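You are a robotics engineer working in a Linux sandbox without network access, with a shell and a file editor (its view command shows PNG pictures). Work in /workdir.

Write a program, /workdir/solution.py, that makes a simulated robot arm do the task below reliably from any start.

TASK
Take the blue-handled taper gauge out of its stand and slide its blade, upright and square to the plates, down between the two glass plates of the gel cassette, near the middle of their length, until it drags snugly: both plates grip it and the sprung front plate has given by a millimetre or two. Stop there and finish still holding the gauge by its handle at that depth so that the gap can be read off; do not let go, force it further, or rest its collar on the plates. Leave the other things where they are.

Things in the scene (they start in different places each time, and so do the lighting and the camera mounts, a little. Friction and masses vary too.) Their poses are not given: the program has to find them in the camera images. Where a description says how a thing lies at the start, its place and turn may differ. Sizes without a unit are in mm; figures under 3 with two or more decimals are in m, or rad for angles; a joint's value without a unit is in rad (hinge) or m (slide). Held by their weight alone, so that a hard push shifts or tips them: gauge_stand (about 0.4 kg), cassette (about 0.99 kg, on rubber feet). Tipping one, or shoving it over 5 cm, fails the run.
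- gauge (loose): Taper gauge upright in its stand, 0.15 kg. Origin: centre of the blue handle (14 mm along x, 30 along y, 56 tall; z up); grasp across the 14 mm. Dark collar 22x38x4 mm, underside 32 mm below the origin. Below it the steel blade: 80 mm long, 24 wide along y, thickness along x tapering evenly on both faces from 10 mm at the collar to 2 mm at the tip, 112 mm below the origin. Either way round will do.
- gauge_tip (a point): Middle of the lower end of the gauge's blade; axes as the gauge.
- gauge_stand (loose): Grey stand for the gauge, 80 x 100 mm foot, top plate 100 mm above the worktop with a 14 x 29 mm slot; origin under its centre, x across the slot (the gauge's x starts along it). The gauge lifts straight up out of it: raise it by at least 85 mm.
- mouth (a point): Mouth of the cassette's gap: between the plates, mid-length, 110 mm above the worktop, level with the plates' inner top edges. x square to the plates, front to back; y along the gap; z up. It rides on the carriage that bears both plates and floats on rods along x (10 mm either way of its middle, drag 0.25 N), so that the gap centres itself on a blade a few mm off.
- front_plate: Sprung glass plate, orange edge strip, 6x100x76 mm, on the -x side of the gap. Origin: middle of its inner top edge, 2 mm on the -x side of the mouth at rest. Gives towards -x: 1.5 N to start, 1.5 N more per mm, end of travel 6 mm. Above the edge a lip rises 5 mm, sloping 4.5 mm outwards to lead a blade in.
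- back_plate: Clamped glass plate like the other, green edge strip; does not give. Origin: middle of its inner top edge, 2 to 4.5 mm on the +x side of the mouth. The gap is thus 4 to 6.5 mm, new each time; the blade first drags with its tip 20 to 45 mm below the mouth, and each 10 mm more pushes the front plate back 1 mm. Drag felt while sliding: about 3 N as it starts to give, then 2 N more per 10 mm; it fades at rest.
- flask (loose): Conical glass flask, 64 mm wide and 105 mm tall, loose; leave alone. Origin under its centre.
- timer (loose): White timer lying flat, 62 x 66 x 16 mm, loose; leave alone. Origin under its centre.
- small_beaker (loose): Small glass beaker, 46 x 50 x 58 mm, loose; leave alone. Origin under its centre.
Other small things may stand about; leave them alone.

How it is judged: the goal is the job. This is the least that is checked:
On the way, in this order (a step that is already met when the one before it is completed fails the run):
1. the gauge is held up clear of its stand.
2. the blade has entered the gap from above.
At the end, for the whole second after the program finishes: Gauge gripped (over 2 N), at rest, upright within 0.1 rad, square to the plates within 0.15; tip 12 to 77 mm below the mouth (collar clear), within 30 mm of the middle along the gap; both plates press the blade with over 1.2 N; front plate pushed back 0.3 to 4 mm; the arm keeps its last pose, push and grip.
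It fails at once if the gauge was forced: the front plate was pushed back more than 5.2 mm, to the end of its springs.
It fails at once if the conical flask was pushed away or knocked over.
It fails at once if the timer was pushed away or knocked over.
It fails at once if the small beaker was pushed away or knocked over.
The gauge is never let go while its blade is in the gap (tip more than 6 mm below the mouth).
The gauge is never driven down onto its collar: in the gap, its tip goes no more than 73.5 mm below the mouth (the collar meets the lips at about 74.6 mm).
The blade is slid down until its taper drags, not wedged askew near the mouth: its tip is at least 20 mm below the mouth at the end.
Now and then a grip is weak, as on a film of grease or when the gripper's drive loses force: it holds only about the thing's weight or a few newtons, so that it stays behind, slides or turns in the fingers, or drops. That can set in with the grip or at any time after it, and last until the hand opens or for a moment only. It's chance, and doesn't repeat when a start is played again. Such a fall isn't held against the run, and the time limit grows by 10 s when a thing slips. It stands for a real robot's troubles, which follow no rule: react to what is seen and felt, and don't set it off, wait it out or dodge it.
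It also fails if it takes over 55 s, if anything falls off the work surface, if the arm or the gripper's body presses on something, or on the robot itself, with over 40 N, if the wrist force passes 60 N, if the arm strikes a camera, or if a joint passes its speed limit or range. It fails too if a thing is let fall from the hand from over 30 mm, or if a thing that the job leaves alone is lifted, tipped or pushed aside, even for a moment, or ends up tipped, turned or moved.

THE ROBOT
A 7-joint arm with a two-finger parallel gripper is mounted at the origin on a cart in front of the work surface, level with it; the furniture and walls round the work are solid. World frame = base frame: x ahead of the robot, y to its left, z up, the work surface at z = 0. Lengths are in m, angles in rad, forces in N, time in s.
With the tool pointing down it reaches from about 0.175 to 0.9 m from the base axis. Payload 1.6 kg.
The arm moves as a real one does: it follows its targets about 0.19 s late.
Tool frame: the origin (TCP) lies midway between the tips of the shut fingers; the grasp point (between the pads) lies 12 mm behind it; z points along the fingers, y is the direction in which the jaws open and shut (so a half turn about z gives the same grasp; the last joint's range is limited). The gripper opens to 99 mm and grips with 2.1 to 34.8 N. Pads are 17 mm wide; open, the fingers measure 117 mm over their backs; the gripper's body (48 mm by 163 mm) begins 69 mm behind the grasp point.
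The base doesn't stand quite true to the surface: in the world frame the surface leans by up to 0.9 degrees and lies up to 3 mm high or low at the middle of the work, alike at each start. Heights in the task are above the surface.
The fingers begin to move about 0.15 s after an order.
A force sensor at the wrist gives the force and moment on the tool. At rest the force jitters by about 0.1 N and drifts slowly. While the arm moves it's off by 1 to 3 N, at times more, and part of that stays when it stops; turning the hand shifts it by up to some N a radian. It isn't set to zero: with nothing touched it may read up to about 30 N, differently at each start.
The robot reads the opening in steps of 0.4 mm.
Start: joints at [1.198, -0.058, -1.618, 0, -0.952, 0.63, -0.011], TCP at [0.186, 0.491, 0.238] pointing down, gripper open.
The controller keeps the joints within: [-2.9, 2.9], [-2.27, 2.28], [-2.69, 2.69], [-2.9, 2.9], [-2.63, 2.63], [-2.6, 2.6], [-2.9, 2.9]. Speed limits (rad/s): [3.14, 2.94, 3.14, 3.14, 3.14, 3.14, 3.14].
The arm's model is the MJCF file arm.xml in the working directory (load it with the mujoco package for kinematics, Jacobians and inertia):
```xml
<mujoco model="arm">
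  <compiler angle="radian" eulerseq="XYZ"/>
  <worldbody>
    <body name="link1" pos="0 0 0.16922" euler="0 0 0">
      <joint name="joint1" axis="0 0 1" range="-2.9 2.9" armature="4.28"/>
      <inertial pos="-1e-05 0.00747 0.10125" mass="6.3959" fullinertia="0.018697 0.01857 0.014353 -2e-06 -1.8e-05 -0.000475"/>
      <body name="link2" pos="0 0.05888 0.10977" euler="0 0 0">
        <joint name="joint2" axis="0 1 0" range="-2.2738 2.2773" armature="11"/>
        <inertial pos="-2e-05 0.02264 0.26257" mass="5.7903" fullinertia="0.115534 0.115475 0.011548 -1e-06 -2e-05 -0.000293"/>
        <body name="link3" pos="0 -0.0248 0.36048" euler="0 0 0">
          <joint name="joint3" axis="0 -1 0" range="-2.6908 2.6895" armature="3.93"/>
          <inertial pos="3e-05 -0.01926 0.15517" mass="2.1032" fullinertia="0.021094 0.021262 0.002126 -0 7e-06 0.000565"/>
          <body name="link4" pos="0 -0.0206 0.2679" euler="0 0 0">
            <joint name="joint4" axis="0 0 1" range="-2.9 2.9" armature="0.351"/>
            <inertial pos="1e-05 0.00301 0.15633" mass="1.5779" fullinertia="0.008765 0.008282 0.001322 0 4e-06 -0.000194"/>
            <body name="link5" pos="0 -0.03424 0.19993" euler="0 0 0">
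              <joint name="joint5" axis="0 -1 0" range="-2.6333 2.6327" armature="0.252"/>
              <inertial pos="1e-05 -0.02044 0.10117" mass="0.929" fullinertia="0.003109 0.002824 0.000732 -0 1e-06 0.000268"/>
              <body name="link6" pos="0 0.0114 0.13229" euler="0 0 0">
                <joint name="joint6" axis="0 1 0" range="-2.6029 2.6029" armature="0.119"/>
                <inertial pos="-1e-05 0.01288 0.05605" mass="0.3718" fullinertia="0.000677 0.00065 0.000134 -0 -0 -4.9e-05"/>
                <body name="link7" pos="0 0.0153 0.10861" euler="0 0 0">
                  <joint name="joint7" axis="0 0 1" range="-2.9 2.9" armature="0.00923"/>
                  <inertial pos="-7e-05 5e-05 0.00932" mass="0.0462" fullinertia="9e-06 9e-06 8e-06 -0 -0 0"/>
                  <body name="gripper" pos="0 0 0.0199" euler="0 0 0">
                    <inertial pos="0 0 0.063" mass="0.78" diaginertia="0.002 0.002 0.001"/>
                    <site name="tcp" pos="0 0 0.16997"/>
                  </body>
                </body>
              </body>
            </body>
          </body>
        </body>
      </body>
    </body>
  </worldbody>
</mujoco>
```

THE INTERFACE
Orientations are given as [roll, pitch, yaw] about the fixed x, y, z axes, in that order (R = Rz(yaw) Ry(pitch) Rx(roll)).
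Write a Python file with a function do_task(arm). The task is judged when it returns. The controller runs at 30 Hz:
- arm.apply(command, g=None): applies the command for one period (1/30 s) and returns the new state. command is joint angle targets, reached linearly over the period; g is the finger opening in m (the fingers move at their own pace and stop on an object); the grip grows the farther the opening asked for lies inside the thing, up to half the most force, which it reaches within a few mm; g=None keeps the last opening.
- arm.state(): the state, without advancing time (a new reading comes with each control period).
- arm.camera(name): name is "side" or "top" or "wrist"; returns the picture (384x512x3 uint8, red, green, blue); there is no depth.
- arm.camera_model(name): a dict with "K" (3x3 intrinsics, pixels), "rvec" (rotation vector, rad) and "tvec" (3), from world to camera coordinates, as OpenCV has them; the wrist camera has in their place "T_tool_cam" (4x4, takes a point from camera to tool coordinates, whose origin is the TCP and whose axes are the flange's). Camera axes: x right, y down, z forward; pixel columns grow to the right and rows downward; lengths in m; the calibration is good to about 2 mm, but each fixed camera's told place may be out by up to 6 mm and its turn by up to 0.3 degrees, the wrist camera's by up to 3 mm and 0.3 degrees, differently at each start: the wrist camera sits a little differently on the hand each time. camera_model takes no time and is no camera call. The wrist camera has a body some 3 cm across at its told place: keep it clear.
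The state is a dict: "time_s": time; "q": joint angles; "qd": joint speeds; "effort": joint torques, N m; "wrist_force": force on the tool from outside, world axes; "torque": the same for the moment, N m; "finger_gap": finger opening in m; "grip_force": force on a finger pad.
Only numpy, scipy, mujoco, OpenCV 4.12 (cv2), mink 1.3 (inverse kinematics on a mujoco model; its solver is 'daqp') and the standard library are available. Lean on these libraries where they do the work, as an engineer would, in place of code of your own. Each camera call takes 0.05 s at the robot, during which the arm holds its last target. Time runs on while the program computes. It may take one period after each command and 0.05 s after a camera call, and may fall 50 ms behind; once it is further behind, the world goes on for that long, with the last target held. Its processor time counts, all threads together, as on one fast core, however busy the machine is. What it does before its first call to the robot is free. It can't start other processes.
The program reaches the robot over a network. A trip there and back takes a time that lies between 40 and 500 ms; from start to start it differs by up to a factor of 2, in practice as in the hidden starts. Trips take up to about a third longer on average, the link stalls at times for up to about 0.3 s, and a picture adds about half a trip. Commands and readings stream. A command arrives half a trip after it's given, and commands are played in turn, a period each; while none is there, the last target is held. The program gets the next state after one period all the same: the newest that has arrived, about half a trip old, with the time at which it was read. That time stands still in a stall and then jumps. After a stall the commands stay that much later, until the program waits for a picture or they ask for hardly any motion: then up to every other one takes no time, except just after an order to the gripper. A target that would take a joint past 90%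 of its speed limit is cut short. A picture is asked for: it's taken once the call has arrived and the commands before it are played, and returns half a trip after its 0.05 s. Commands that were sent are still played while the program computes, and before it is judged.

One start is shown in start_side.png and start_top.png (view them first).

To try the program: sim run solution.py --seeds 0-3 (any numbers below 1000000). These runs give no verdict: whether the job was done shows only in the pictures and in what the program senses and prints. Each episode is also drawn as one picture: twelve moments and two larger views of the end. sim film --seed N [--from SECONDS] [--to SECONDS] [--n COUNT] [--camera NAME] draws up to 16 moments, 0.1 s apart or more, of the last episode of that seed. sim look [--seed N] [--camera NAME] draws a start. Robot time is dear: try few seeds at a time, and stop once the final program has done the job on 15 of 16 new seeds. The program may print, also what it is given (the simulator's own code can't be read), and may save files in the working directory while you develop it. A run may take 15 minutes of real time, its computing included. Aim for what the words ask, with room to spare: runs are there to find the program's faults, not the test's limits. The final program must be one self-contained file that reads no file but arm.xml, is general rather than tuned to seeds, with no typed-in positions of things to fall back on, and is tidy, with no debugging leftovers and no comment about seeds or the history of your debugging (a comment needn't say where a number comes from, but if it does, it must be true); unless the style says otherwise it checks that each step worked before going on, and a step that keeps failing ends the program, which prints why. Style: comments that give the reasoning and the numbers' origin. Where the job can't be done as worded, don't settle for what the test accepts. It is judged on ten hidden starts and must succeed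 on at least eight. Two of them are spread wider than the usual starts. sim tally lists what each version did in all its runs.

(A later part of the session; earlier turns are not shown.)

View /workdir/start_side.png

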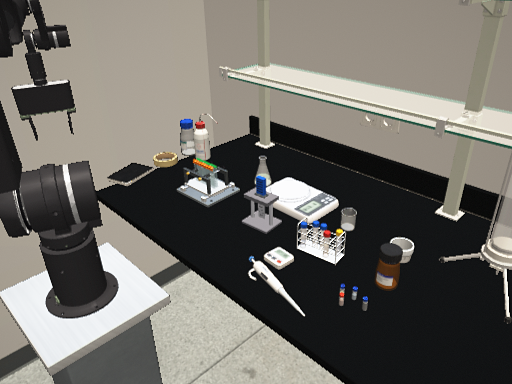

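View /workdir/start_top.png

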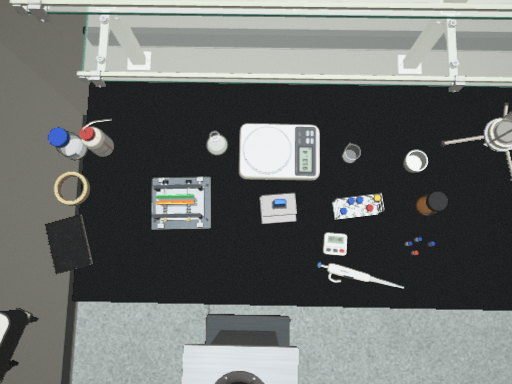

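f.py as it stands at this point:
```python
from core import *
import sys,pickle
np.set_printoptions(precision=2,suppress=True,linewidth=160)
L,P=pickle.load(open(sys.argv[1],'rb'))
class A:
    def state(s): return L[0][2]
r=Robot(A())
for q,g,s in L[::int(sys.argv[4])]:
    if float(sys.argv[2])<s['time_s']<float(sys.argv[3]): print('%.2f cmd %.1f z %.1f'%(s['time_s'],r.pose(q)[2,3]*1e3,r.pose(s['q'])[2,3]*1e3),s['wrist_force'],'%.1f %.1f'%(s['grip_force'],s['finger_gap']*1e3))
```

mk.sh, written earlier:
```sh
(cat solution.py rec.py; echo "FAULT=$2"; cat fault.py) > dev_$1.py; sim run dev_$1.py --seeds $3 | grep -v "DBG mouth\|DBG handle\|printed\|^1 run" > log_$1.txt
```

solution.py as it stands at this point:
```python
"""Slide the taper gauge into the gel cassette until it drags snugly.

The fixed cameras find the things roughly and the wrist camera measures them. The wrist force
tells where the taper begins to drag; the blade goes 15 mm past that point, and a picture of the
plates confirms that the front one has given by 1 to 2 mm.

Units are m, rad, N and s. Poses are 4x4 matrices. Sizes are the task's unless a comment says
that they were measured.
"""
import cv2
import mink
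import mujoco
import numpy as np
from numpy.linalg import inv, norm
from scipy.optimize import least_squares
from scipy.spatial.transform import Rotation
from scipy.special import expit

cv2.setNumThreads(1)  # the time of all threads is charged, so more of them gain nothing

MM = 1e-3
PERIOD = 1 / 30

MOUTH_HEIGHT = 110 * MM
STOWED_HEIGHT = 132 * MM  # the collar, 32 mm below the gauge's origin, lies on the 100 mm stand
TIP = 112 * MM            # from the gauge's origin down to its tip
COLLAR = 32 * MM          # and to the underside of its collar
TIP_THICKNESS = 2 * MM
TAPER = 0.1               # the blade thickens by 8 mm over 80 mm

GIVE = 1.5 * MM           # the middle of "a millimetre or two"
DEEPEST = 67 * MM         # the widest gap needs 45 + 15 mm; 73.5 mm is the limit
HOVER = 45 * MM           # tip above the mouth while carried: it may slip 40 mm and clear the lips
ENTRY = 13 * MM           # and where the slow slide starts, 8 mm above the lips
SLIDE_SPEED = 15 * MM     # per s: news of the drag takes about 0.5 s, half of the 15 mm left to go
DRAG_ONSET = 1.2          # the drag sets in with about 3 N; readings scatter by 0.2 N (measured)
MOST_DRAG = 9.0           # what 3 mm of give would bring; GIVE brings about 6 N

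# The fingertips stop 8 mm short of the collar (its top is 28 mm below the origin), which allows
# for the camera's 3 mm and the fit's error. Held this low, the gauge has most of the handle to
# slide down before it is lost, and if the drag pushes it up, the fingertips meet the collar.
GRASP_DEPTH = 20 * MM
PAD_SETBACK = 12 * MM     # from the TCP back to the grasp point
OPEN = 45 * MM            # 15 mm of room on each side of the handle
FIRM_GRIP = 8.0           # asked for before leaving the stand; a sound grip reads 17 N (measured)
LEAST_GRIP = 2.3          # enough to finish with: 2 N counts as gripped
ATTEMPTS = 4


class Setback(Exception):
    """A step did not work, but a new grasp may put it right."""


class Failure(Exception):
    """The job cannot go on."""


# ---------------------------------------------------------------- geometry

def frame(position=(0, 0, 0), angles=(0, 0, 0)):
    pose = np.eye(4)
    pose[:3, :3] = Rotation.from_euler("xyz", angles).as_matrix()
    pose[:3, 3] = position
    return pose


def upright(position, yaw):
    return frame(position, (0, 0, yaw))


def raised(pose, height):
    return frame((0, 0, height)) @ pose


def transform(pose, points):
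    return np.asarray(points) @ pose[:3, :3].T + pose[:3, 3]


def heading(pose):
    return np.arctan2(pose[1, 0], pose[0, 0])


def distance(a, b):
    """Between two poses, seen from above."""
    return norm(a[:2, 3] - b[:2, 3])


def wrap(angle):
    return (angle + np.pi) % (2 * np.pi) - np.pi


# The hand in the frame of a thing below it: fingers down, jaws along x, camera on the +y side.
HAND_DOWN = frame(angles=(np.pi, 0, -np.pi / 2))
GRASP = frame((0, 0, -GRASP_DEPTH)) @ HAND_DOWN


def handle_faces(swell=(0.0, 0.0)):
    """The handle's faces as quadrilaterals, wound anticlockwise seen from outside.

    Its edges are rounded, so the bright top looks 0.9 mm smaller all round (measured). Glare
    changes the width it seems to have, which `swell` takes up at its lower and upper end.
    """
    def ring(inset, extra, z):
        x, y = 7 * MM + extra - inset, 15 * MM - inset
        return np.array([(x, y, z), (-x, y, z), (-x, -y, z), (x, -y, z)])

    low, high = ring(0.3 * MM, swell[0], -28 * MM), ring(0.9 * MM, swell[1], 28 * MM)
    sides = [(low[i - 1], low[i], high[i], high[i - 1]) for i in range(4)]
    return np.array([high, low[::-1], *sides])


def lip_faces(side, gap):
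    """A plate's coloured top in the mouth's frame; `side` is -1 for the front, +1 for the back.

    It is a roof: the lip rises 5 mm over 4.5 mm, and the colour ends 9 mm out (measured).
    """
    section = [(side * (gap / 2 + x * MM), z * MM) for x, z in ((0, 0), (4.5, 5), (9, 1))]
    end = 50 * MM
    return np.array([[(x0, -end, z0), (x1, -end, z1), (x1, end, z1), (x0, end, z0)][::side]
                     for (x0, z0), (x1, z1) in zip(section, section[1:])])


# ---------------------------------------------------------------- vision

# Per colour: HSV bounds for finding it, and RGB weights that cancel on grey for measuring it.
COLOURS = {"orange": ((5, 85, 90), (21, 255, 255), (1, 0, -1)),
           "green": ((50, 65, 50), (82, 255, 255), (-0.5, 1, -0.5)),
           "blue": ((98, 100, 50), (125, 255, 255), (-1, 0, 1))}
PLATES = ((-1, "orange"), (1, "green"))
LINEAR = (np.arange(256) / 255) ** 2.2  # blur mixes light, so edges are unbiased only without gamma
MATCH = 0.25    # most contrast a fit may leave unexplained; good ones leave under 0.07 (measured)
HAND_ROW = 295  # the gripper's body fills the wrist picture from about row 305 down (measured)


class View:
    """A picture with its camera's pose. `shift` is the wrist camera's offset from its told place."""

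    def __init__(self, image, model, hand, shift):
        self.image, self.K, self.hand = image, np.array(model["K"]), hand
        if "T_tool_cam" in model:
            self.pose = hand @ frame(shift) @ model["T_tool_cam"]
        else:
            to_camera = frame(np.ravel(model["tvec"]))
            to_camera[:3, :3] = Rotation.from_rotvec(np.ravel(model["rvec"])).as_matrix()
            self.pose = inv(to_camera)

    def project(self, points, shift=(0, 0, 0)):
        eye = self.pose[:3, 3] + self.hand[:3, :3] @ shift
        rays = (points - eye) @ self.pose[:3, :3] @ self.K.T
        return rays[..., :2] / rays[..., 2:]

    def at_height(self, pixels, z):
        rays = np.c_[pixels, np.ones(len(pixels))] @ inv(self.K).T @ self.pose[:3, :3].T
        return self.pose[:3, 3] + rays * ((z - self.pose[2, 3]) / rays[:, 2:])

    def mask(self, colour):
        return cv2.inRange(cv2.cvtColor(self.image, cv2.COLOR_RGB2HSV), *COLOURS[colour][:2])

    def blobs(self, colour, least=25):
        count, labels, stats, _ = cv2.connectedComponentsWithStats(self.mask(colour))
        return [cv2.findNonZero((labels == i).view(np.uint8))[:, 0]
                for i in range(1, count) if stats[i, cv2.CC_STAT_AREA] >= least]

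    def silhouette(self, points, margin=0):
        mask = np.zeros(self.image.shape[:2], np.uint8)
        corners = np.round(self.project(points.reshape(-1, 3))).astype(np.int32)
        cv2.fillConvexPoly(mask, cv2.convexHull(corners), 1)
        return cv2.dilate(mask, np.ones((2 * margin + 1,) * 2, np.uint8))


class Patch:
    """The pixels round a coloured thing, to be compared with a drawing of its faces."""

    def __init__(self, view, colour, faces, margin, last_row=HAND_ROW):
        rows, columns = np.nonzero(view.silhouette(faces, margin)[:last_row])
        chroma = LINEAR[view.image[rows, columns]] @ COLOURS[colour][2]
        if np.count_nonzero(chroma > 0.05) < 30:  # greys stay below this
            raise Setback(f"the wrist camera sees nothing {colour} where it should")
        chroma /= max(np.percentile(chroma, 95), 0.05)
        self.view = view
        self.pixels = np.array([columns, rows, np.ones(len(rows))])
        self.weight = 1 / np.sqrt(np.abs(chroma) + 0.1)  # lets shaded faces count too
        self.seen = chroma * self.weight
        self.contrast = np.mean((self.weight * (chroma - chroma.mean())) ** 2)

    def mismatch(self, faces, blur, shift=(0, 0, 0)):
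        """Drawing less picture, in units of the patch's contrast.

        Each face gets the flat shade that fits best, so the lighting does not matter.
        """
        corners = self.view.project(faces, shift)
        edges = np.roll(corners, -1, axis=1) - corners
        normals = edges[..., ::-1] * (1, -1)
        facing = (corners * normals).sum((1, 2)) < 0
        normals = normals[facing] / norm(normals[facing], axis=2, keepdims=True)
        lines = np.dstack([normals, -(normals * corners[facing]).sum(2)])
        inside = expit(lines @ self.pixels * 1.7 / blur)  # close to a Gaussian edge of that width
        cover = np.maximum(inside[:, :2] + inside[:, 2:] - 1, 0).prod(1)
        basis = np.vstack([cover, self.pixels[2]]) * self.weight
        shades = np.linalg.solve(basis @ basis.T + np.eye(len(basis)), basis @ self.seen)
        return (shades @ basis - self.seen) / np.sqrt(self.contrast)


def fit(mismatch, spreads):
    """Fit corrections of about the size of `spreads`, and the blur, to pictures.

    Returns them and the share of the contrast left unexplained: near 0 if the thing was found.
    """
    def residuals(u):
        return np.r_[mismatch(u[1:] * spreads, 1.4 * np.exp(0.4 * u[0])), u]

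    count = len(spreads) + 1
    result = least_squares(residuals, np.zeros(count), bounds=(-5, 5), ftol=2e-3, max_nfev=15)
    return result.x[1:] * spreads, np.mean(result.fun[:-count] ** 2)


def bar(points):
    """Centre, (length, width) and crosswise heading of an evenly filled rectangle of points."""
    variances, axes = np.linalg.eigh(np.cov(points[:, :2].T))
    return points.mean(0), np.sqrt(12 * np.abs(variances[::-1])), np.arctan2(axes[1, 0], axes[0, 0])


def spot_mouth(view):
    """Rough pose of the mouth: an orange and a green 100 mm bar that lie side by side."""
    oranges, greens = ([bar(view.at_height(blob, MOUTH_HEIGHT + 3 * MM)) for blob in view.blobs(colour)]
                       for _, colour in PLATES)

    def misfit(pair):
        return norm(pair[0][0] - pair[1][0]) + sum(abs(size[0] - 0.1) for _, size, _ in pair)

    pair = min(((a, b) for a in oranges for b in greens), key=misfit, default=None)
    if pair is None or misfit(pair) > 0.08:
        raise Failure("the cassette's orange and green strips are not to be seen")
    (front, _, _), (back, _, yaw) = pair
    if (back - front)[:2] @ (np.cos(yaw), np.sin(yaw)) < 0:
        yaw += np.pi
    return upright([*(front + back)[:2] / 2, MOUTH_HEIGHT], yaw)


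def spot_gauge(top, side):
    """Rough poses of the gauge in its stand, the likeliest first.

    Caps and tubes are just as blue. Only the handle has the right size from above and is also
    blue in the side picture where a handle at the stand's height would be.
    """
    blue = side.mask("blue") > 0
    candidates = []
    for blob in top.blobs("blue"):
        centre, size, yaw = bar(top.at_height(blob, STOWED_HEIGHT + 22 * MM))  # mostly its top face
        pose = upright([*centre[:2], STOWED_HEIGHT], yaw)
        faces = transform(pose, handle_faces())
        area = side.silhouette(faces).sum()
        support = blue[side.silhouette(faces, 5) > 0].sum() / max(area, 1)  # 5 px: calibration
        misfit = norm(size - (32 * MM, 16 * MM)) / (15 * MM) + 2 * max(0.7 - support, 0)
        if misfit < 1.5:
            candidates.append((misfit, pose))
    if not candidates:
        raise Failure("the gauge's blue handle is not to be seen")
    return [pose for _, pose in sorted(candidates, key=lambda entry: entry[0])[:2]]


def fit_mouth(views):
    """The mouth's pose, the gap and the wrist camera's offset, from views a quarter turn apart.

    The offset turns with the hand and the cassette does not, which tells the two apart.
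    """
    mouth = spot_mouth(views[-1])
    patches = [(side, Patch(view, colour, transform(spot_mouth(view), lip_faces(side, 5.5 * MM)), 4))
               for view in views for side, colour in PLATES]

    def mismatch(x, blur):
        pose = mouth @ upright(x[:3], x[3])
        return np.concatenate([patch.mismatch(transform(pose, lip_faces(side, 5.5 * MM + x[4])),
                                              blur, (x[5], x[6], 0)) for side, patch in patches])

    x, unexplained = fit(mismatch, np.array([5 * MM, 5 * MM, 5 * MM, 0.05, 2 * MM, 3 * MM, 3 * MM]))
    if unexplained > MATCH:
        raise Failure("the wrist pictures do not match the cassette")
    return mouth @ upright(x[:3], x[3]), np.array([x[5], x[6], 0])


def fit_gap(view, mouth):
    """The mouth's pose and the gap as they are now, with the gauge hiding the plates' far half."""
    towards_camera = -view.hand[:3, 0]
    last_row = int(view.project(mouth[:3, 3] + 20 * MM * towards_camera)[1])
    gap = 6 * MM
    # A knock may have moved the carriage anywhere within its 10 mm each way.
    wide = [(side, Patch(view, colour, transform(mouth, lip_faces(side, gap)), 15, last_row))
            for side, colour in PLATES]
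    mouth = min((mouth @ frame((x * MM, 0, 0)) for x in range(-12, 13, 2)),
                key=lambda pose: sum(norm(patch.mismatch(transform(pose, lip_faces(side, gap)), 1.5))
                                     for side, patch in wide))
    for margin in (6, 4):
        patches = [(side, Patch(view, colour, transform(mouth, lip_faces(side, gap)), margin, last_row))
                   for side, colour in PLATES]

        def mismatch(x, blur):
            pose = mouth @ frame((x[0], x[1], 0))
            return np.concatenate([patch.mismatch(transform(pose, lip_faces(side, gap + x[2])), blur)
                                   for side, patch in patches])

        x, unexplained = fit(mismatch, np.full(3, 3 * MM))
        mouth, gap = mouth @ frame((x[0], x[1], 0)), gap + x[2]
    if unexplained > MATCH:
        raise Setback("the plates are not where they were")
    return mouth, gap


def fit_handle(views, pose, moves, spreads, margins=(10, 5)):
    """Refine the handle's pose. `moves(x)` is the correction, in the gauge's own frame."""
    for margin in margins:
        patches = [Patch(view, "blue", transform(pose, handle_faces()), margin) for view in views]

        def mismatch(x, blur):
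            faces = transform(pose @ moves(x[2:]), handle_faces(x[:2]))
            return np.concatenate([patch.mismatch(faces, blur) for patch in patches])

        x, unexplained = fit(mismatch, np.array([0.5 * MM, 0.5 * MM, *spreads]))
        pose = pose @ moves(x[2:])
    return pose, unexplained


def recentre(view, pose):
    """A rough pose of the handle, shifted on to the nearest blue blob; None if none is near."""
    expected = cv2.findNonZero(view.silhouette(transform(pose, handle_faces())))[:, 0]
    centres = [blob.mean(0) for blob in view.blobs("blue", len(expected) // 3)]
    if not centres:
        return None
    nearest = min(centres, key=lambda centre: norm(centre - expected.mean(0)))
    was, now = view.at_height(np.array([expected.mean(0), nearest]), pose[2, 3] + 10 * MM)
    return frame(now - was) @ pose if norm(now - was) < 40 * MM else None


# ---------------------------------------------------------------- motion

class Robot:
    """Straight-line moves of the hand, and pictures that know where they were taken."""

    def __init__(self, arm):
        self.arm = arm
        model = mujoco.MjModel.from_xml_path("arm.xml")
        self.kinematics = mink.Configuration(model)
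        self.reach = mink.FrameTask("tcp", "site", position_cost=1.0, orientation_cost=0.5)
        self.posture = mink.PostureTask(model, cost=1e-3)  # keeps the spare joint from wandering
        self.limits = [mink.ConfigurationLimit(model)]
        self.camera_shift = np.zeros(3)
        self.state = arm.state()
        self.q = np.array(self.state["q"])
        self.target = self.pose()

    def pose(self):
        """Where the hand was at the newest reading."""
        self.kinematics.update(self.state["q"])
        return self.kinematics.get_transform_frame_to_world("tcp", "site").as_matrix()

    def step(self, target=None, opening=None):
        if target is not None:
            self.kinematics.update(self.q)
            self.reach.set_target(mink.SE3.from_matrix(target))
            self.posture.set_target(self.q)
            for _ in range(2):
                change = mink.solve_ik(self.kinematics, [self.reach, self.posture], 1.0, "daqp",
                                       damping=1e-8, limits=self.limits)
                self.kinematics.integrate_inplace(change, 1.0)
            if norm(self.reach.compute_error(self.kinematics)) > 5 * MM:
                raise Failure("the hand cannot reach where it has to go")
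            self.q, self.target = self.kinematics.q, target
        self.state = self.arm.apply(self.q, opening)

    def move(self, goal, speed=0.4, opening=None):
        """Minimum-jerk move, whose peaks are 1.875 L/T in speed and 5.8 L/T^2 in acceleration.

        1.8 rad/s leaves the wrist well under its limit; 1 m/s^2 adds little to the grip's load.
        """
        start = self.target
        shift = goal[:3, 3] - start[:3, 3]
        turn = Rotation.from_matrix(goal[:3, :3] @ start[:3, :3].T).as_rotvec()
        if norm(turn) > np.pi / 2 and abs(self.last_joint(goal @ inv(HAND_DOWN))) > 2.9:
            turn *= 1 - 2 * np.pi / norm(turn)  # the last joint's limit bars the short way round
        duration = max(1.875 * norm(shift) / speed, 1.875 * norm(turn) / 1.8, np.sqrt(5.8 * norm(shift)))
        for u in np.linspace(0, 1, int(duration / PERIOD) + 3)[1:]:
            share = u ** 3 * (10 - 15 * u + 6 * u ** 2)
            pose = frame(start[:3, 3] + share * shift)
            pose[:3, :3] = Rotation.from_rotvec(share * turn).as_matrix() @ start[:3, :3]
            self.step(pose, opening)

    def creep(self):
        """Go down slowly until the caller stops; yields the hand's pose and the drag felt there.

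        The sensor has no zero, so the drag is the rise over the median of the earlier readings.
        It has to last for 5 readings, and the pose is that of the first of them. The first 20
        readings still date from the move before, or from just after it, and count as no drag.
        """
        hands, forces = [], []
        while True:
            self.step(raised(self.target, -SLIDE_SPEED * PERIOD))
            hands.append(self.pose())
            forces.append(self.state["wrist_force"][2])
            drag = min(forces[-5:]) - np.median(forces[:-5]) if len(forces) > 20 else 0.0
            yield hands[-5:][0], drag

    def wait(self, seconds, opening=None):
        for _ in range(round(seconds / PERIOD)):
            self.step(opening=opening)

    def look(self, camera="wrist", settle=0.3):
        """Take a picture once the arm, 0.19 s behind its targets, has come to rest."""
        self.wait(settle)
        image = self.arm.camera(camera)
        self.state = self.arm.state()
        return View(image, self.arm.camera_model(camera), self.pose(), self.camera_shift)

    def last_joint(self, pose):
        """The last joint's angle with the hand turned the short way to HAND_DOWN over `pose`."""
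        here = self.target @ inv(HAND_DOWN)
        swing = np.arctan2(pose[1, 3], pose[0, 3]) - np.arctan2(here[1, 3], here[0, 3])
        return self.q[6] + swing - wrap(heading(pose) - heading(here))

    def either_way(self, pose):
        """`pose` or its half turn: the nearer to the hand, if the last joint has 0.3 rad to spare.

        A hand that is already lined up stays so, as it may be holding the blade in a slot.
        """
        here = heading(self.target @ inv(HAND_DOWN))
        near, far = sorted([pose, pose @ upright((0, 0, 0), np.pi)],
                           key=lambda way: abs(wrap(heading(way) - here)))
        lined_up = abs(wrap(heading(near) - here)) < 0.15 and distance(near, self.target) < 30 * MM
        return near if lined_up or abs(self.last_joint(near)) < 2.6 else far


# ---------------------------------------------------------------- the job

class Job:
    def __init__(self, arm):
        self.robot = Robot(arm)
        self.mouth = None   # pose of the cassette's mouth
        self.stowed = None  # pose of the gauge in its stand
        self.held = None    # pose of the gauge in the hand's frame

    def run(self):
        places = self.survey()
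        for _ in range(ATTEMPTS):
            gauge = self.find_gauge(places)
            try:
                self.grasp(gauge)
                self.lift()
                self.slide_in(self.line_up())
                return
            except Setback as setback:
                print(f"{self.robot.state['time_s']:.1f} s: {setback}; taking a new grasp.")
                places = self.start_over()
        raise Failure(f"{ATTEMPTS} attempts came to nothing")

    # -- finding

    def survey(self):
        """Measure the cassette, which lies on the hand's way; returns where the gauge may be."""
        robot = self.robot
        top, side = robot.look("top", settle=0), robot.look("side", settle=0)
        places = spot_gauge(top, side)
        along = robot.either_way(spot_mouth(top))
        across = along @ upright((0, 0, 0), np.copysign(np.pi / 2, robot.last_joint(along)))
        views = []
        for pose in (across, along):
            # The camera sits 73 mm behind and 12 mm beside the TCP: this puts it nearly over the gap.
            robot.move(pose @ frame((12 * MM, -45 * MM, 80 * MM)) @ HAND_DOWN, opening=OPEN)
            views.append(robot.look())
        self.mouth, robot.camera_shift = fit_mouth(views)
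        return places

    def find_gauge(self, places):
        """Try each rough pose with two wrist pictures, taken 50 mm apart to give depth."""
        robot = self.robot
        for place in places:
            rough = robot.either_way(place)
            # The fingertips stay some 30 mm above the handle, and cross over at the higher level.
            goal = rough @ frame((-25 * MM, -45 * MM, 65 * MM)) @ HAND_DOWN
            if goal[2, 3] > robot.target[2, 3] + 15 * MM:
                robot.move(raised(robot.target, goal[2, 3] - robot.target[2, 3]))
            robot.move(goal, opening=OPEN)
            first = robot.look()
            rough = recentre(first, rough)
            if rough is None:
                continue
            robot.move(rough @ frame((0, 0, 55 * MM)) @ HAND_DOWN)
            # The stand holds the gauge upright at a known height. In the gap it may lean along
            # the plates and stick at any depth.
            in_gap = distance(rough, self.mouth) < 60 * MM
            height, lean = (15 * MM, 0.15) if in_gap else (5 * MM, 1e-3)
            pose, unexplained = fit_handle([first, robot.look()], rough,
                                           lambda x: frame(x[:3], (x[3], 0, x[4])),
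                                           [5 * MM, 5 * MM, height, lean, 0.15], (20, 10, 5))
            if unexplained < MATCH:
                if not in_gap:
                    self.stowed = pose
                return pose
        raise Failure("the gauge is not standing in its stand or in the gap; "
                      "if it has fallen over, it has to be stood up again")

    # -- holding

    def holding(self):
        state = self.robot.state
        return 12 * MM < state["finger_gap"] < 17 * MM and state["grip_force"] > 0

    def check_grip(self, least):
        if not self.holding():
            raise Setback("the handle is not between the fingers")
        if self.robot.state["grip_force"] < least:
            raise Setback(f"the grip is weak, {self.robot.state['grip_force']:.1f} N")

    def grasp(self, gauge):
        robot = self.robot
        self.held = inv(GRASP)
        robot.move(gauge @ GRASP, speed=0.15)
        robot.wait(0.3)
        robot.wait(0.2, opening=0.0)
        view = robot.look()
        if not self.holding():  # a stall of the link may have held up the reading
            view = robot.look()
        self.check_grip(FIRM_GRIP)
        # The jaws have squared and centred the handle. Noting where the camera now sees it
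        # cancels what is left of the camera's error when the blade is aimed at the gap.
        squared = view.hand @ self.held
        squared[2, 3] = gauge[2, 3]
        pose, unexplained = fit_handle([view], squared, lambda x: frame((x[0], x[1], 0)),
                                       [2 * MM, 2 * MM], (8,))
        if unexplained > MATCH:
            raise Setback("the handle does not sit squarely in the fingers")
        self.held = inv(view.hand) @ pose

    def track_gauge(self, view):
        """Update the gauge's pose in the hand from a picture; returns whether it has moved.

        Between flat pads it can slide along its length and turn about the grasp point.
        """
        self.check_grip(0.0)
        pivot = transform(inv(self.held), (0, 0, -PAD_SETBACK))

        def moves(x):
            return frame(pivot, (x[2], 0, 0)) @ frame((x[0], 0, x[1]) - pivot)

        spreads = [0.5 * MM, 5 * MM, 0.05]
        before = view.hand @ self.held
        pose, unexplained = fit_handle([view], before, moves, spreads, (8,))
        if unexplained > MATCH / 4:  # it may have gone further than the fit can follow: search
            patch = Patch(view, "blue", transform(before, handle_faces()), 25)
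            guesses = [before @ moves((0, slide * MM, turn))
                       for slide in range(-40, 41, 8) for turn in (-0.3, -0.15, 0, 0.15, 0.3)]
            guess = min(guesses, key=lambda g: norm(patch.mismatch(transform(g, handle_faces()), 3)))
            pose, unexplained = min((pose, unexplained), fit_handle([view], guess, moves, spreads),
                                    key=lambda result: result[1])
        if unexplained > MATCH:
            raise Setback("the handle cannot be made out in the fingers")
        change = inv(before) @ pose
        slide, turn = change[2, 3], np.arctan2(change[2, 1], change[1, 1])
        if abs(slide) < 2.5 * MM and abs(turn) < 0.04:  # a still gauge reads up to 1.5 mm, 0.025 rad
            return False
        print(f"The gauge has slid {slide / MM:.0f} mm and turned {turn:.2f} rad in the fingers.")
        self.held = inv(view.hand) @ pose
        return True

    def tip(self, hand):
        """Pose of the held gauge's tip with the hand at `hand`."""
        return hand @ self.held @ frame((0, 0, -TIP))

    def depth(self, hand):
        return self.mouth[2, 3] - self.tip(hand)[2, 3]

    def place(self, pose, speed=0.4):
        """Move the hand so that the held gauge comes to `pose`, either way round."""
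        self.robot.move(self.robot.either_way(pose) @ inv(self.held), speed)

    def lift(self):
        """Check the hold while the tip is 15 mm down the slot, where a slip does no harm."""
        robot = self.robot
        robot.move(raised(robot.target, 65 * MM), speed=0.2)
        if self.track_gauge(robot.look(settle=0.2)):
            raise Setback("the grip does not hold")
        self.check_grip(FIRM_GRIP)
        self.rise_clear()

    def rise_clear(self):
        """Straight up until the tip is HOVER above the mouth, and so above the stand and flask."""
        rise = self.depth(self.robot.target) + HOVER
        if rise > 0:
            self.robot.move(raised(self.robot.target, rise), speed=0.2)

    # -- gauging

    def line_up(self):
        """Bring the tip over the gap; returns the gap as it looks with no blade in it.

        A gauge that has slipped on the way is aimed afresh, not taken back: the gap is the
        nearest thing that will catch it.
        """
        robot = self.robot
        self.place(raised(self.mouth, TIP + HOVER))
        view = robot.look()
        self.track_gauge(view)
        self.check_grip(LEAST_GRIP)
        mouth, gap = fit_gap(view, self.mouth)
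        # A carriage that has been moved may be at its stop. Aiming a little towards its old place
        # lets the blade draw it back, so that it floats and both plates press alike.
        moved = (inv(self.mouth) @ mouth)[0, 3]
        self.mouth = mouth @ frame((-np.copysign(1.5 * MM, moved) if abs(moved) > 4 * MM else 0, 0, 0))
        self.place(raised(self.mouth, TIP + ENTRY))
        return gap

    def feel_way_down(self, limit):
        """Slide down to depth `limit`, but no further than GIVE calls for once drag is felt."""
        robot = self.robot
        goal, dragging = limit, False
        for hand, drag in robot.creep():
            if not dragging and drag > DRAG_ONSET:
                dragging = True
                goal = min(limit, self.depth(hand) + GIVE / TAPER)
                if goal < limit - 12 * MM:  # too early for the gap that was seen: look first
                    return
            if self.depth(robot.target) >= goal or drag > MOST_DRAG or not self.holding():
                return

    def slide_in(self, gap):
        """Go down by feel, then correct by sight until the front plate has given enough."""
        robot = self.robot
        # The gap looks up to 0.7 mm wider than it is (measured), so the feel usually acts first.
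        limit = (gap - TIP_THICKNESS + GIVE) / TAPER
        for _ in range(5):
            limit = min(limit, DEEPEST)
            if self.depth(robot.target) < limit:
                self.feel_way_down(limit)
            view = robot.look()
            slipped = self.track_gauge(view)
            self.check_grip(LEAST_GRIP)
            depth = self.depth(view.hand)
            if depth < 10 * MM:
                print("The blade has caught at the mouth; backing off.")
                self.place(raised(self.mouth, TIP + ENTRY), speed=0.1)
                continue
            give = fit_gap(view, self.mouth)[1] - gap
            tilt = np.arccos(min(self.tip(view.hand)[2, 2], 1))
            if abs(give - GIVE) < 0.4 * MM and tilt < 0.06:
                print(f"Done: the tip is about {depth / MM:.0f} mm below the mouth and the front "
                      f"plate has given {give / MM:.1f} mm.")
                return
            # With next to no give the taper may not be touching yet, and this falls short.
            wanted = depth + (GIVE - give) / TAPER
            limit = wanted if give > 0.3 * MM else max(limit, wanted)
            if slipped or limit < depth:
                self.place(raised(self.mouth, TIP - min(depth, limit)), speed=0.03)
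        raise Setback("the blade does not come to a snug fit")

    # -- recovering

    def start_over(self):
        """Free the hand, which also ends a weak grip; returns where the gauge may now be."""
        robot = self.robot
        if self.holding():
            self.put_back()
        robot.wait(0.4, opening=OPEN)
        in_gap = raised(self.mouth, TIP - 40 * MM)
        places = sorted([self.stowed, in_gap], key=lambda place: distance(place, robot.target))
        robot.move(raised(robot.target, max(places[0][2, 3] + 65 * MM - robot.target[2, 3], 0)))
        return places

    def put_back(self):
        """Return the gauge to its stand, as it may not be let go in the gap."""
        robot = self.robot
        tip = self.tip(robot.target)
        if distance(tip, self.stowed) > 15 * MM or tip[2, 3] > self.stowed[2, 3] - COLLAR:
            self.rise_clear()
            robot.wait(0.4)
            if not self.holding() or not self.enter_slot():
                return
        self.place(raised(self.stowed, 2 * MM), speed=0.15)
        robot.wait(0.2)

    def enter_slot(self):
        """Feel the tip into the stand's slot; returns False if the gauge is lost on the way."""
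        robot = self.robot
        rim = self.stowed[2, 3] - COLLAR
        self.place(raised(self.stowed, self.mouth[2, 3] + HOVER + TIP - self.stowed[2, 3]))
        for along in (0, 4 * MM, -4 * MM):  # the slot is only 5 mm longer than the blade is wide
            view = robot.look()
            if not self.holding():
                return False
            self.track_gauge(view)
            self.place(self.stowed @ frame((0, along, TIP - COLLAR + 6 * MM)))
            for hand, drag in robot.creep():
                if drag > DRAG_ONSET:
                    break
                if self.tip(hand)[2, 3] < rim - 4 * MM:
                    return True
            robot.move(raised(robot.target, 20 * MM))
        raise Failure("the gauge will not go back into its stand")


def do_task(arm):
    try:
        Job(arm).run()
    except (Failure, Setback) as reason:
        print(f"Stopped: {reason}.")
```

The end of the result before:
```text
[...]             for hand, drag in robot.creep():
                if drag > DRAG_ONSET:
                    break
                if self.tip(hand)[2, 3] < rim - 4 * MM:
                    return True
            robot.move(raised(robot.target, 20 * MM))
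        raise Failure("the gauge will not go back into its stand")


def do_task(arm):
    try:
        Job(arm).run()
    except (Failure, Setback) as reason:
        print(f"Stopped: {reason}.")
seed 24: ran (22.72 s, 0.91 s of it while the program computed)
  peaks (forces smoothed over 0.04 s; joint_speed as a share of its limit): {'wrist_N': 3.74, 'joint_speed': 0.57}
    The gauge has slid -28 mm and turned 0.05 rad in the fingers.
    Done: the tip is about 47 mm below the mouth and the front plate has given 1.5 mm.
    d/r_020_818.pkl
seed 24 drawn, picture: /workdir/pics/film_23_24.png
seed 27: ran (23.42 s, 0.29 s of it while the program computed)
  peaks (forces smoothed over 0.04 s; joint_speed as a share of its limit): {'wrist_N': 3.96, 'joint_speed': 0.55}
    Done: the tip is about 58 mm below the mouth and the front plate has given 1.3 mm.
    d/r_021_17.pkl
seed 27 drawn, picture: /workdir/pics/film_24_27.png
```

```bash
cd /workdir; python - <<'E'
s=open('solution.py').read()
def rep(a,b):
    global s
    assert s.count(a)==1,a
    s=s.replace(a,b)
rep('''        state = self.robot.state
        return 12 * MM < state["finger_gap"] < 17 * MM and state["grip_force"] > 0''','''        """Whether the fingers, told to shut, have stopped on the 14 mm handle."""
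        return 12 * MM < self.robot.state["finger_gap"] < 17 * MM''')
rep('''            if not self.holding():
                return False''','''            if not self.holding() or robot.state["grip_force"] <= 0:
                return False''')
rep("The mouth's pose, the gap and the wrist","The mouth's pose and the wrist")
rep("up to 1.5 mm, 0.025 rad","up to 2.3 mm, 0.03 rad")
rep("# The gap looks up to 0.7 mm wider than it is (measured), so the feel usually acts first.","# The gap tends to look a few tenths of a mm too wide (measured), so feel usually acts first.")
open('solution.py','w').write(s)
E
sh mk.sh i "('feel_way_down',70,None,.013975,17.)" 28; cat log_i.txt; python f.py $(grep -o 'd/r_.*pkl' log_i.txt) 17 40 8
```

```text
seed 28: ran (23.57 s, 0.41 s of it while the program computed)
  peaks (forces smoothed over 0.04 s; joint_speed as a share of its limit): {'wrist_N': 2.79, 'joint_speed': 0.55}
    Done: the tip is about 47 mm below the mouth and the front plate has given 1.2 mm.
    d/r_022_165.pkl
seed 28 drawn, picture: /workdir/pics/film_25_28.png
17.25 cmd 213.4 z 219.2 [-6.72  3.86 10.02] 17.4 13.7
17.52 cmd 209.4 z 216.0 [-6.87  3.5  10.16] 17.4 13.7
17.79 cmd 205.4 z 211.5 [-6.69  3.42 10.31] 17.4 13.7
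18.05 cmd 201.4 z 207.6 [-6.78  3.64 10.13] 17.4 13.7
18.32 cmd 197.4 z 203.6 [-6.75  3.69 10.4 ] 17.4 13.7
18.59 cmd 193.4 z 199.5 [-6.84  4.17 10.04] 17.4 13.7
18.86 cmd 189.4 z 195.5 [-6.92  3.67 10.03] 17.4 13.7
19.10 cmd 185.4 z 191.9 [-6.88  3.63 10.14] 17.4 13.7
19.39 cmd 181.4 z 187.5 [-6.92  3.37 10.12] 17.4 13.7
19.66 cmd 177.4 z 183.5 [-7.06  3.4  10.25] 11.1 14.1
19.93 cmd 173.4 z 179.9 [-7.26  3.75 12.43] 1.0 14.1
20.20 cmd 169.4 z 175.7 [-7.09  3.87 12.77] 1.1 14.1
20.46 cmd 165.4 z 171.6 [-7.15  3.87 12.82] 0.9 14.1
20.73 cmd 165.4 z 167.5 [-7.48  3.44 13.05] 0.9 14.1
21.34 cmd 161.9 z 165.4 [-6.8   3.64 12.82] 0.9 14.1
21.60 cmd 158.9 z 163.1 [-6.8   3.73 13.34] 1.1 14.1
```

```bash
cd /workdir; sim run solution.py --seeds 1000-1007 | grep -v "printed"
```

```text
seed 1000: ran (21.85 s, 0.37 s of it while the program computed)
  peaks (forces smoothed over 0.04 s; joint_speed as a share of its limit): {'wrist_N': 3.74, 'joint_speed': 0.58}
    The gauge has slid 6 mm and turned -0.00 rad in the fingers.
    Done: the tip is about 45 mm below the mouth and the front plate has given 1.7 mm.
seed 1001: ran (21.89 s, 0.38 s of it while the program computed)
  peaks (forces smoothed over 0.04 s; joint_speed as a share of its limit): {'wrist_N': 4.79, 'joint_speed': 0.54}
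    Done: the tip is about 44 mm below the mouth and the front plate has given 1.4 mm.
seed 1002: ran (22.38 s, 0.26 s of it while the program computed)
  peaks (forces smoothed over 0.04 s; joint_speed as a share of its limit): {'wrist_N': 3.65, 'joint_speed': 0.56}
    Done: the tip is about 52 mm below the mouth and the front plate has given 1.4 mm.
seed 1003: ran (22.93 s, 0.29 s of it while the program computed)
  peaks (forces smoothed over 0.04 s; joint_speed as a share of its limit): {'wrist_N': 6.19, 'joint_speed': 0.56}
    Done: the tip is about 58 mm below the mouth and the front plate has given 1.3 mm.
seed 1004: ran (24.53 s, 0.9 s of it while the program computed)
  peaks (forces smoothed over 0.04 s; joint_speed as a share of its limit): {'wrist_N': 4.8, 'joint_speed': 0.56}
    Done: the tip is about 66 mm below the mouth and the front plate has given 1.5 mm.
seed 1005: ran (23.26 s, 0.25 s of it while the program computed)
  peaks (forces smoothed over 0.04 s; joint_speed as a share of its limit): {'wrist_N': 3.6, 'joint_speed': 0.57}
    Done: the tip is about 64 mm below the mouth and the front plate has given 1.5 mm.
seed 1006: ran (21.19 s, 0.4 s of it while the program computed)
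  peaks (forces smoothed over 0.04 s; joint_speed as a share of its limit): {'wrist_N': 3.69, 'joint_speed': 0.58}
    Done: the tip is about 47 mm below the mouth and the front plate has given 1.4 mm.
seed 1007: ran (23.32 s, 0.25 s of it while the program computed)
  peaks (forces smoothed over 0.04 s; joint_speed as a share of its limit): {'wrist_N': 5.78, 'joint_speed': 0.57}
    Done: the tip is about 63 mm below the mouth and the front plate has given 1.4 mm.
seed 1000 drawn, picture: /workdir/pics/film_33_1000.png
seed 1001 drawn, picture: /workdir/pics/film_33_1001.png
seed 1002 drawn, picture: /workdir/pics/film_33_1002.png
seed 1003 drawn, picture: /workdir/pics/film_33_1003.png
seed 1004 drawn, picture: /workdir/pics/film_33_1004.png
seed 1005 drawn, picture: /workdir/pics/film_33_1005.png
seed 1006 drawn, picture: /workdir/pics/film_33_1006.png
seed 1007 drawn, picture: /workdir/pics/film_33_1007.png
8 run
```

```bash
cd /workdir; sim run solution.py --seeds 1008-1015 | grep -v "printed\|drawn"; python - <<'E'
import cv2,glob,numpy as np
F=[glob.glob(f'pics/film_*_{s}.png')[0] for s in range(1000,1016)]
I=[cv2.imread(f) for f in F]
g=lambda L:np.vstack([np.hstack(L[i:i+4]) for i in range(0,16,4)])
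cv2.imwrite('m.png',g([cv2.resize(i[790:1030,210:430],None,fx=1.7,fy=1.7) for i in I]))
cv2.imwrite('m1.png',g([i[760:1050,640:1140] for i in I]))
E
```

View /workdir/m.png

View /workdir/m1.png

```text
seed 1008: ran (24.42 s, 0.49 s of it while the program computed)
  peaks (forces smoothed over 0.04 s; joint_speed as a share of its limit): {'wrist_N': 3.4, 'joint_speed': 0.55}
    Done: the tip is about 61 mm below the mouth and the front plate has given 1.5 mm.
seed 1009: ran (21.55 s, 0.22 s of it while the program computed)
  peaks (forces smoothed over 0.04 s; joint_speed as a share of its limit): {'wrist_N': 4.0, 'joint_speed': 0.56}
    Done: the tip is about 55 mm below the mouth and the front plate has given 1.5 mm.
seed 1010: ran (22.39 s, 0.28 s of it while the program computed)
  peaks (forces smoothed over 0.04 s; joint_speed as a share of its limit): {'wrist_N': 3.25, 'joint_speed': 0.54}
    Done: the tip is about 58 mm below the mouth and the front plate has given 1.5 mm.
seed 1011: ran (23.13 s, 0.33 s of it while the program computed)
  peaks (forces smoothed over 0.04 s; joint_speed as a share of its limit): {'wrist_N': 4.12, 'joint_speed': 0.56}
    The gauge has slid 3 mm and turned 0.02 rad in the fingers.
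    Done: the tip is about 52 mm below the mouth and the front plate has given 1.6 mm.
seed 1012: ran (23.61 s, 0.31 s of it while the program computed)
  peaks (forces smoothed over 0.04 s; joint_speed as a share of its limit): {'wrist_N': 4.67, 'joint_speed': 0.54}
    Done: the tip is about 57 mm below the mouth and the front plate has given 1.4 mm.
seed 1013: ran (21.13 s, 0.16 s of it while the program computed)
  peaks (forces smoothed over 0.04 s; joint_speed as a share of its limit): {'wrist_N': 3.92, 'joint_speed': 0.53}
    Done: the tip is about 45 mm below the mouth and the front plate has given 1.4 mm.
seed 1014: ran (23.72 s, 0.5 s of it while the program computed)
  peaks (forces smoothed over 0.04 s; joint_speed as a share of its limit): {'wrist_N': 5.54, 'joint_speed': 0.56}
    Done: the tip is about 45 mm below the mouth and the front plate has given 1.6 mm.
seed 1015: ran (23.13 s, 0.41 s of it while the program computed)
  peaks (forces smoothed over 0.04 s; joint_speed as a share of its limit): {'wrist_N': 6.84, 'joint_speed': 0.57}
    Done: the tip is about 44 mm below the mouth and the front plate has given 1.3 mm.
8 run
```

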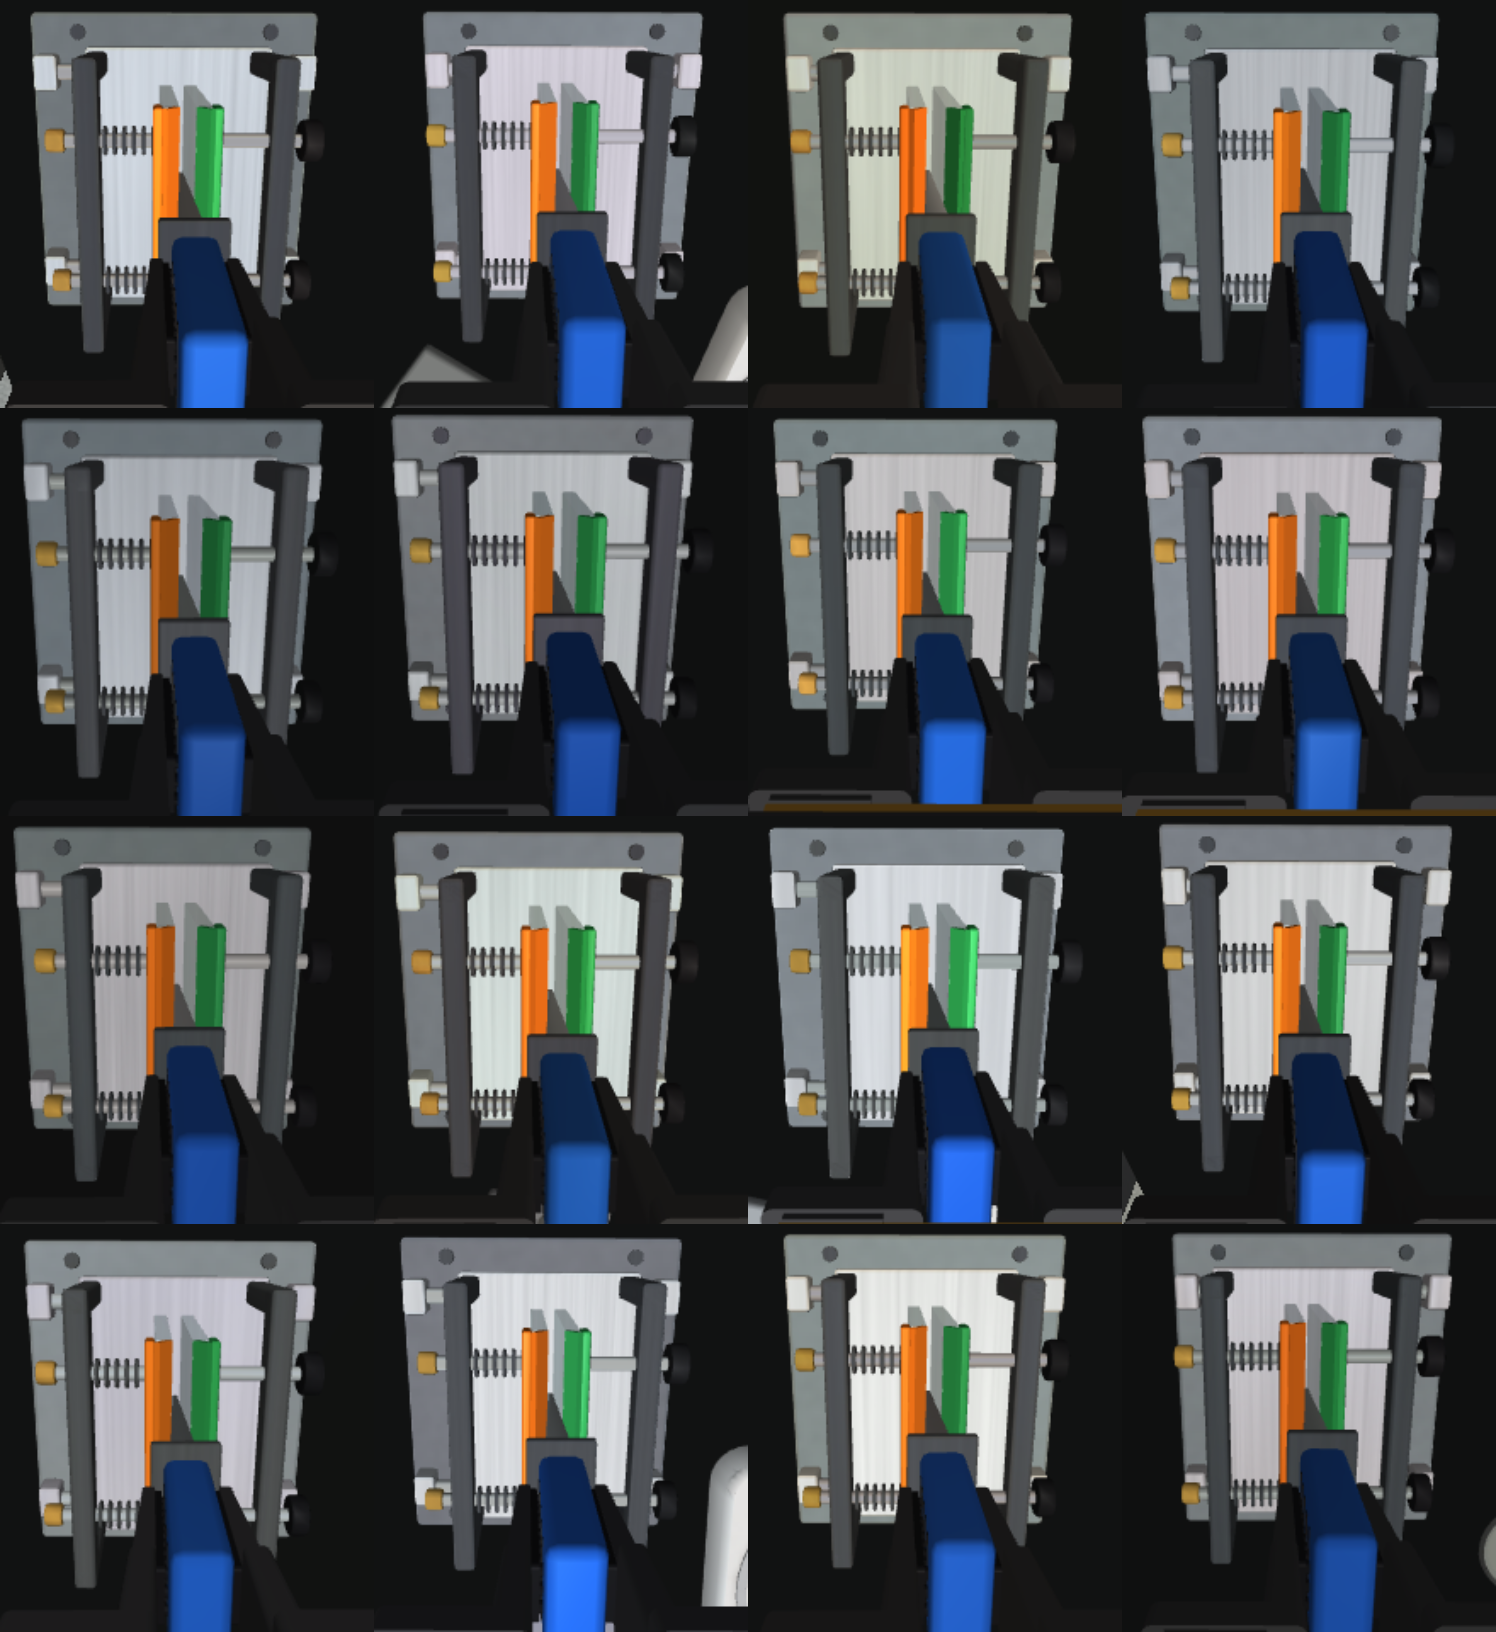

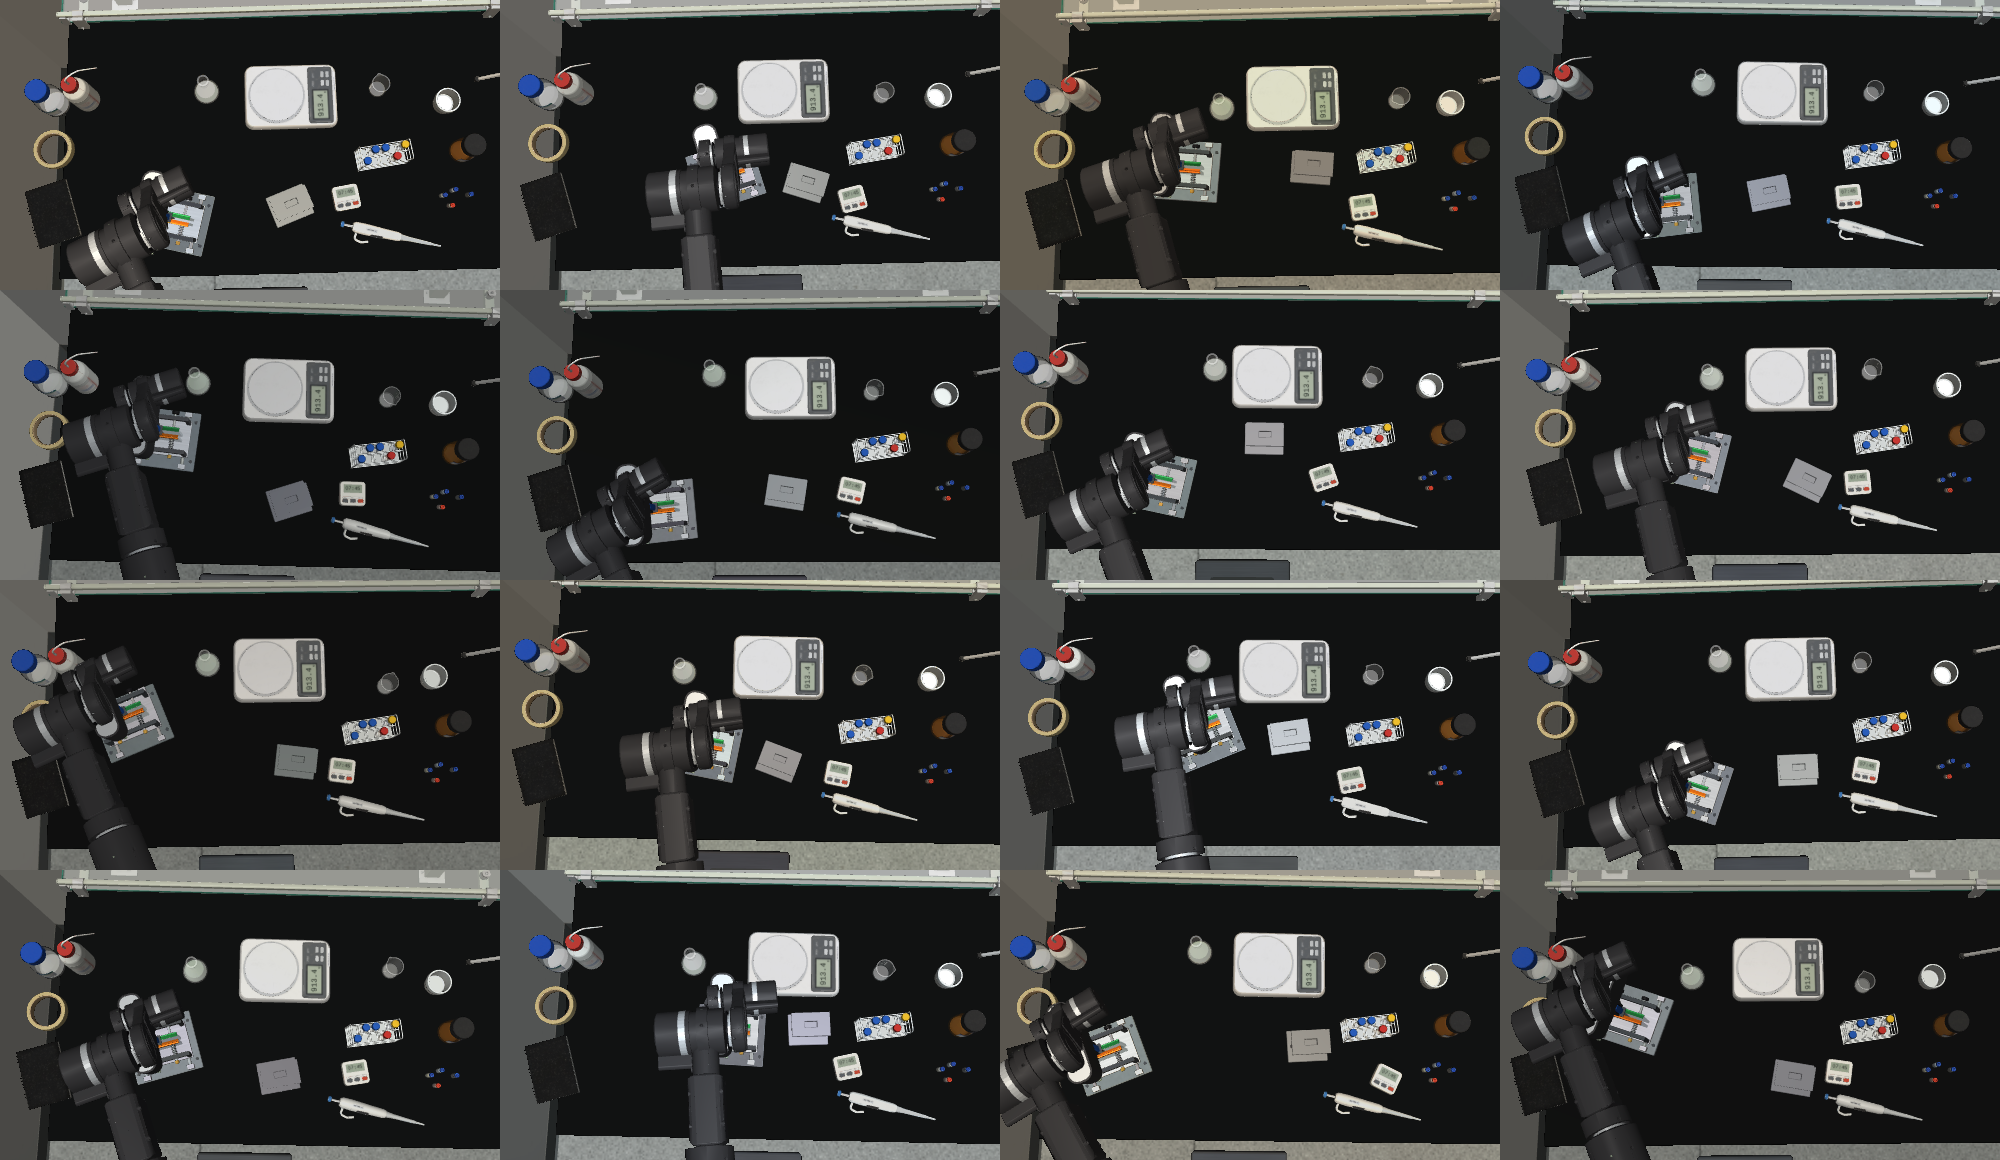

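```bash
cd /workdir; mkdir -p dev; mv base.py core.py dev*.py f.py fault.py fit0.py log_*.txt m*.png mk.sh p[0-2].py rec.py t*.py v.py d dev/; rm -rf __pycache__; grep -n -i "dbg\|seed\|pickle" solution.py; ls; sim tally | tail -25
```

```text
arm.xml
dev
pics
solution.py
start_side.png
start_top.png
versions 1-4: 7 runs
version 5, dev.py: 8 runs, on seeds 6-13; peak wrist force 7 N, highest fall 0 mm, largest shift of a thing to be left alone 0 mm
version 6, dev_a.py: 1 runs, on seeds 20; peak wrist force 4 N, highest fall 6 mm, largest shift of a thing to be left alone 0 mm
version 7, dev_b.py: 1 runs, on seeds 21; peak wrist force 4 N, highest fall 1 mm, largest shift of a thing to be left alone 0 mm
version 8, dev_c.py: 1 runs, on seeds 22; peak wrist force 7 N, highest fall 36 mm, largest shift of a thing to be left alone 0 mm
version 9, dev_d.py: 1 runs, on seeds 23; peak wrist force 3 N, highest fall 0 mm, largest shift of a thing to be left alone 0 mm
version 10, dev_e.py: 1 runs, on seeds 24; peak wrist force 25 N, highest fall 17 mm, largest shift of a thing to be left alone 0 mm
version 11, dev_f.py: 1 runs, on seeds 25; peak wrist force 4 N, highest fall 10 mm, largest shift of a thing to be left alone 0 mm
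version 12, dev_g.py: 1 runs, on seeds 26; peak wrist force 6 N, highest fall 9 mm, largest shift of a thing to be left alone 0 mm
version 13, dev_e.py: 1 runs, on seeds 24; peak wrist force 4 N, highest fall 13 mm, largest shift of a thing to be left alone 0 mm
version 14, dev_h.py: 1 runs, on seeds 27; peak wrist force 4 N, highest fall 0 mm, largest shift of a thing to be left alone 0 mm
version 15, dev_i.py: 1 runs, on seeds 28; peak wrist force 3 N, highest fall 0 mm, largest shift of a thing to be left alone 0 mm
version 16, solution.py as it stands: 16 runs, on seeds 1000-1015; peak wrist force 7 N, highest fall 0 mm, largest shift of a thing to be left alone 0 mm
```

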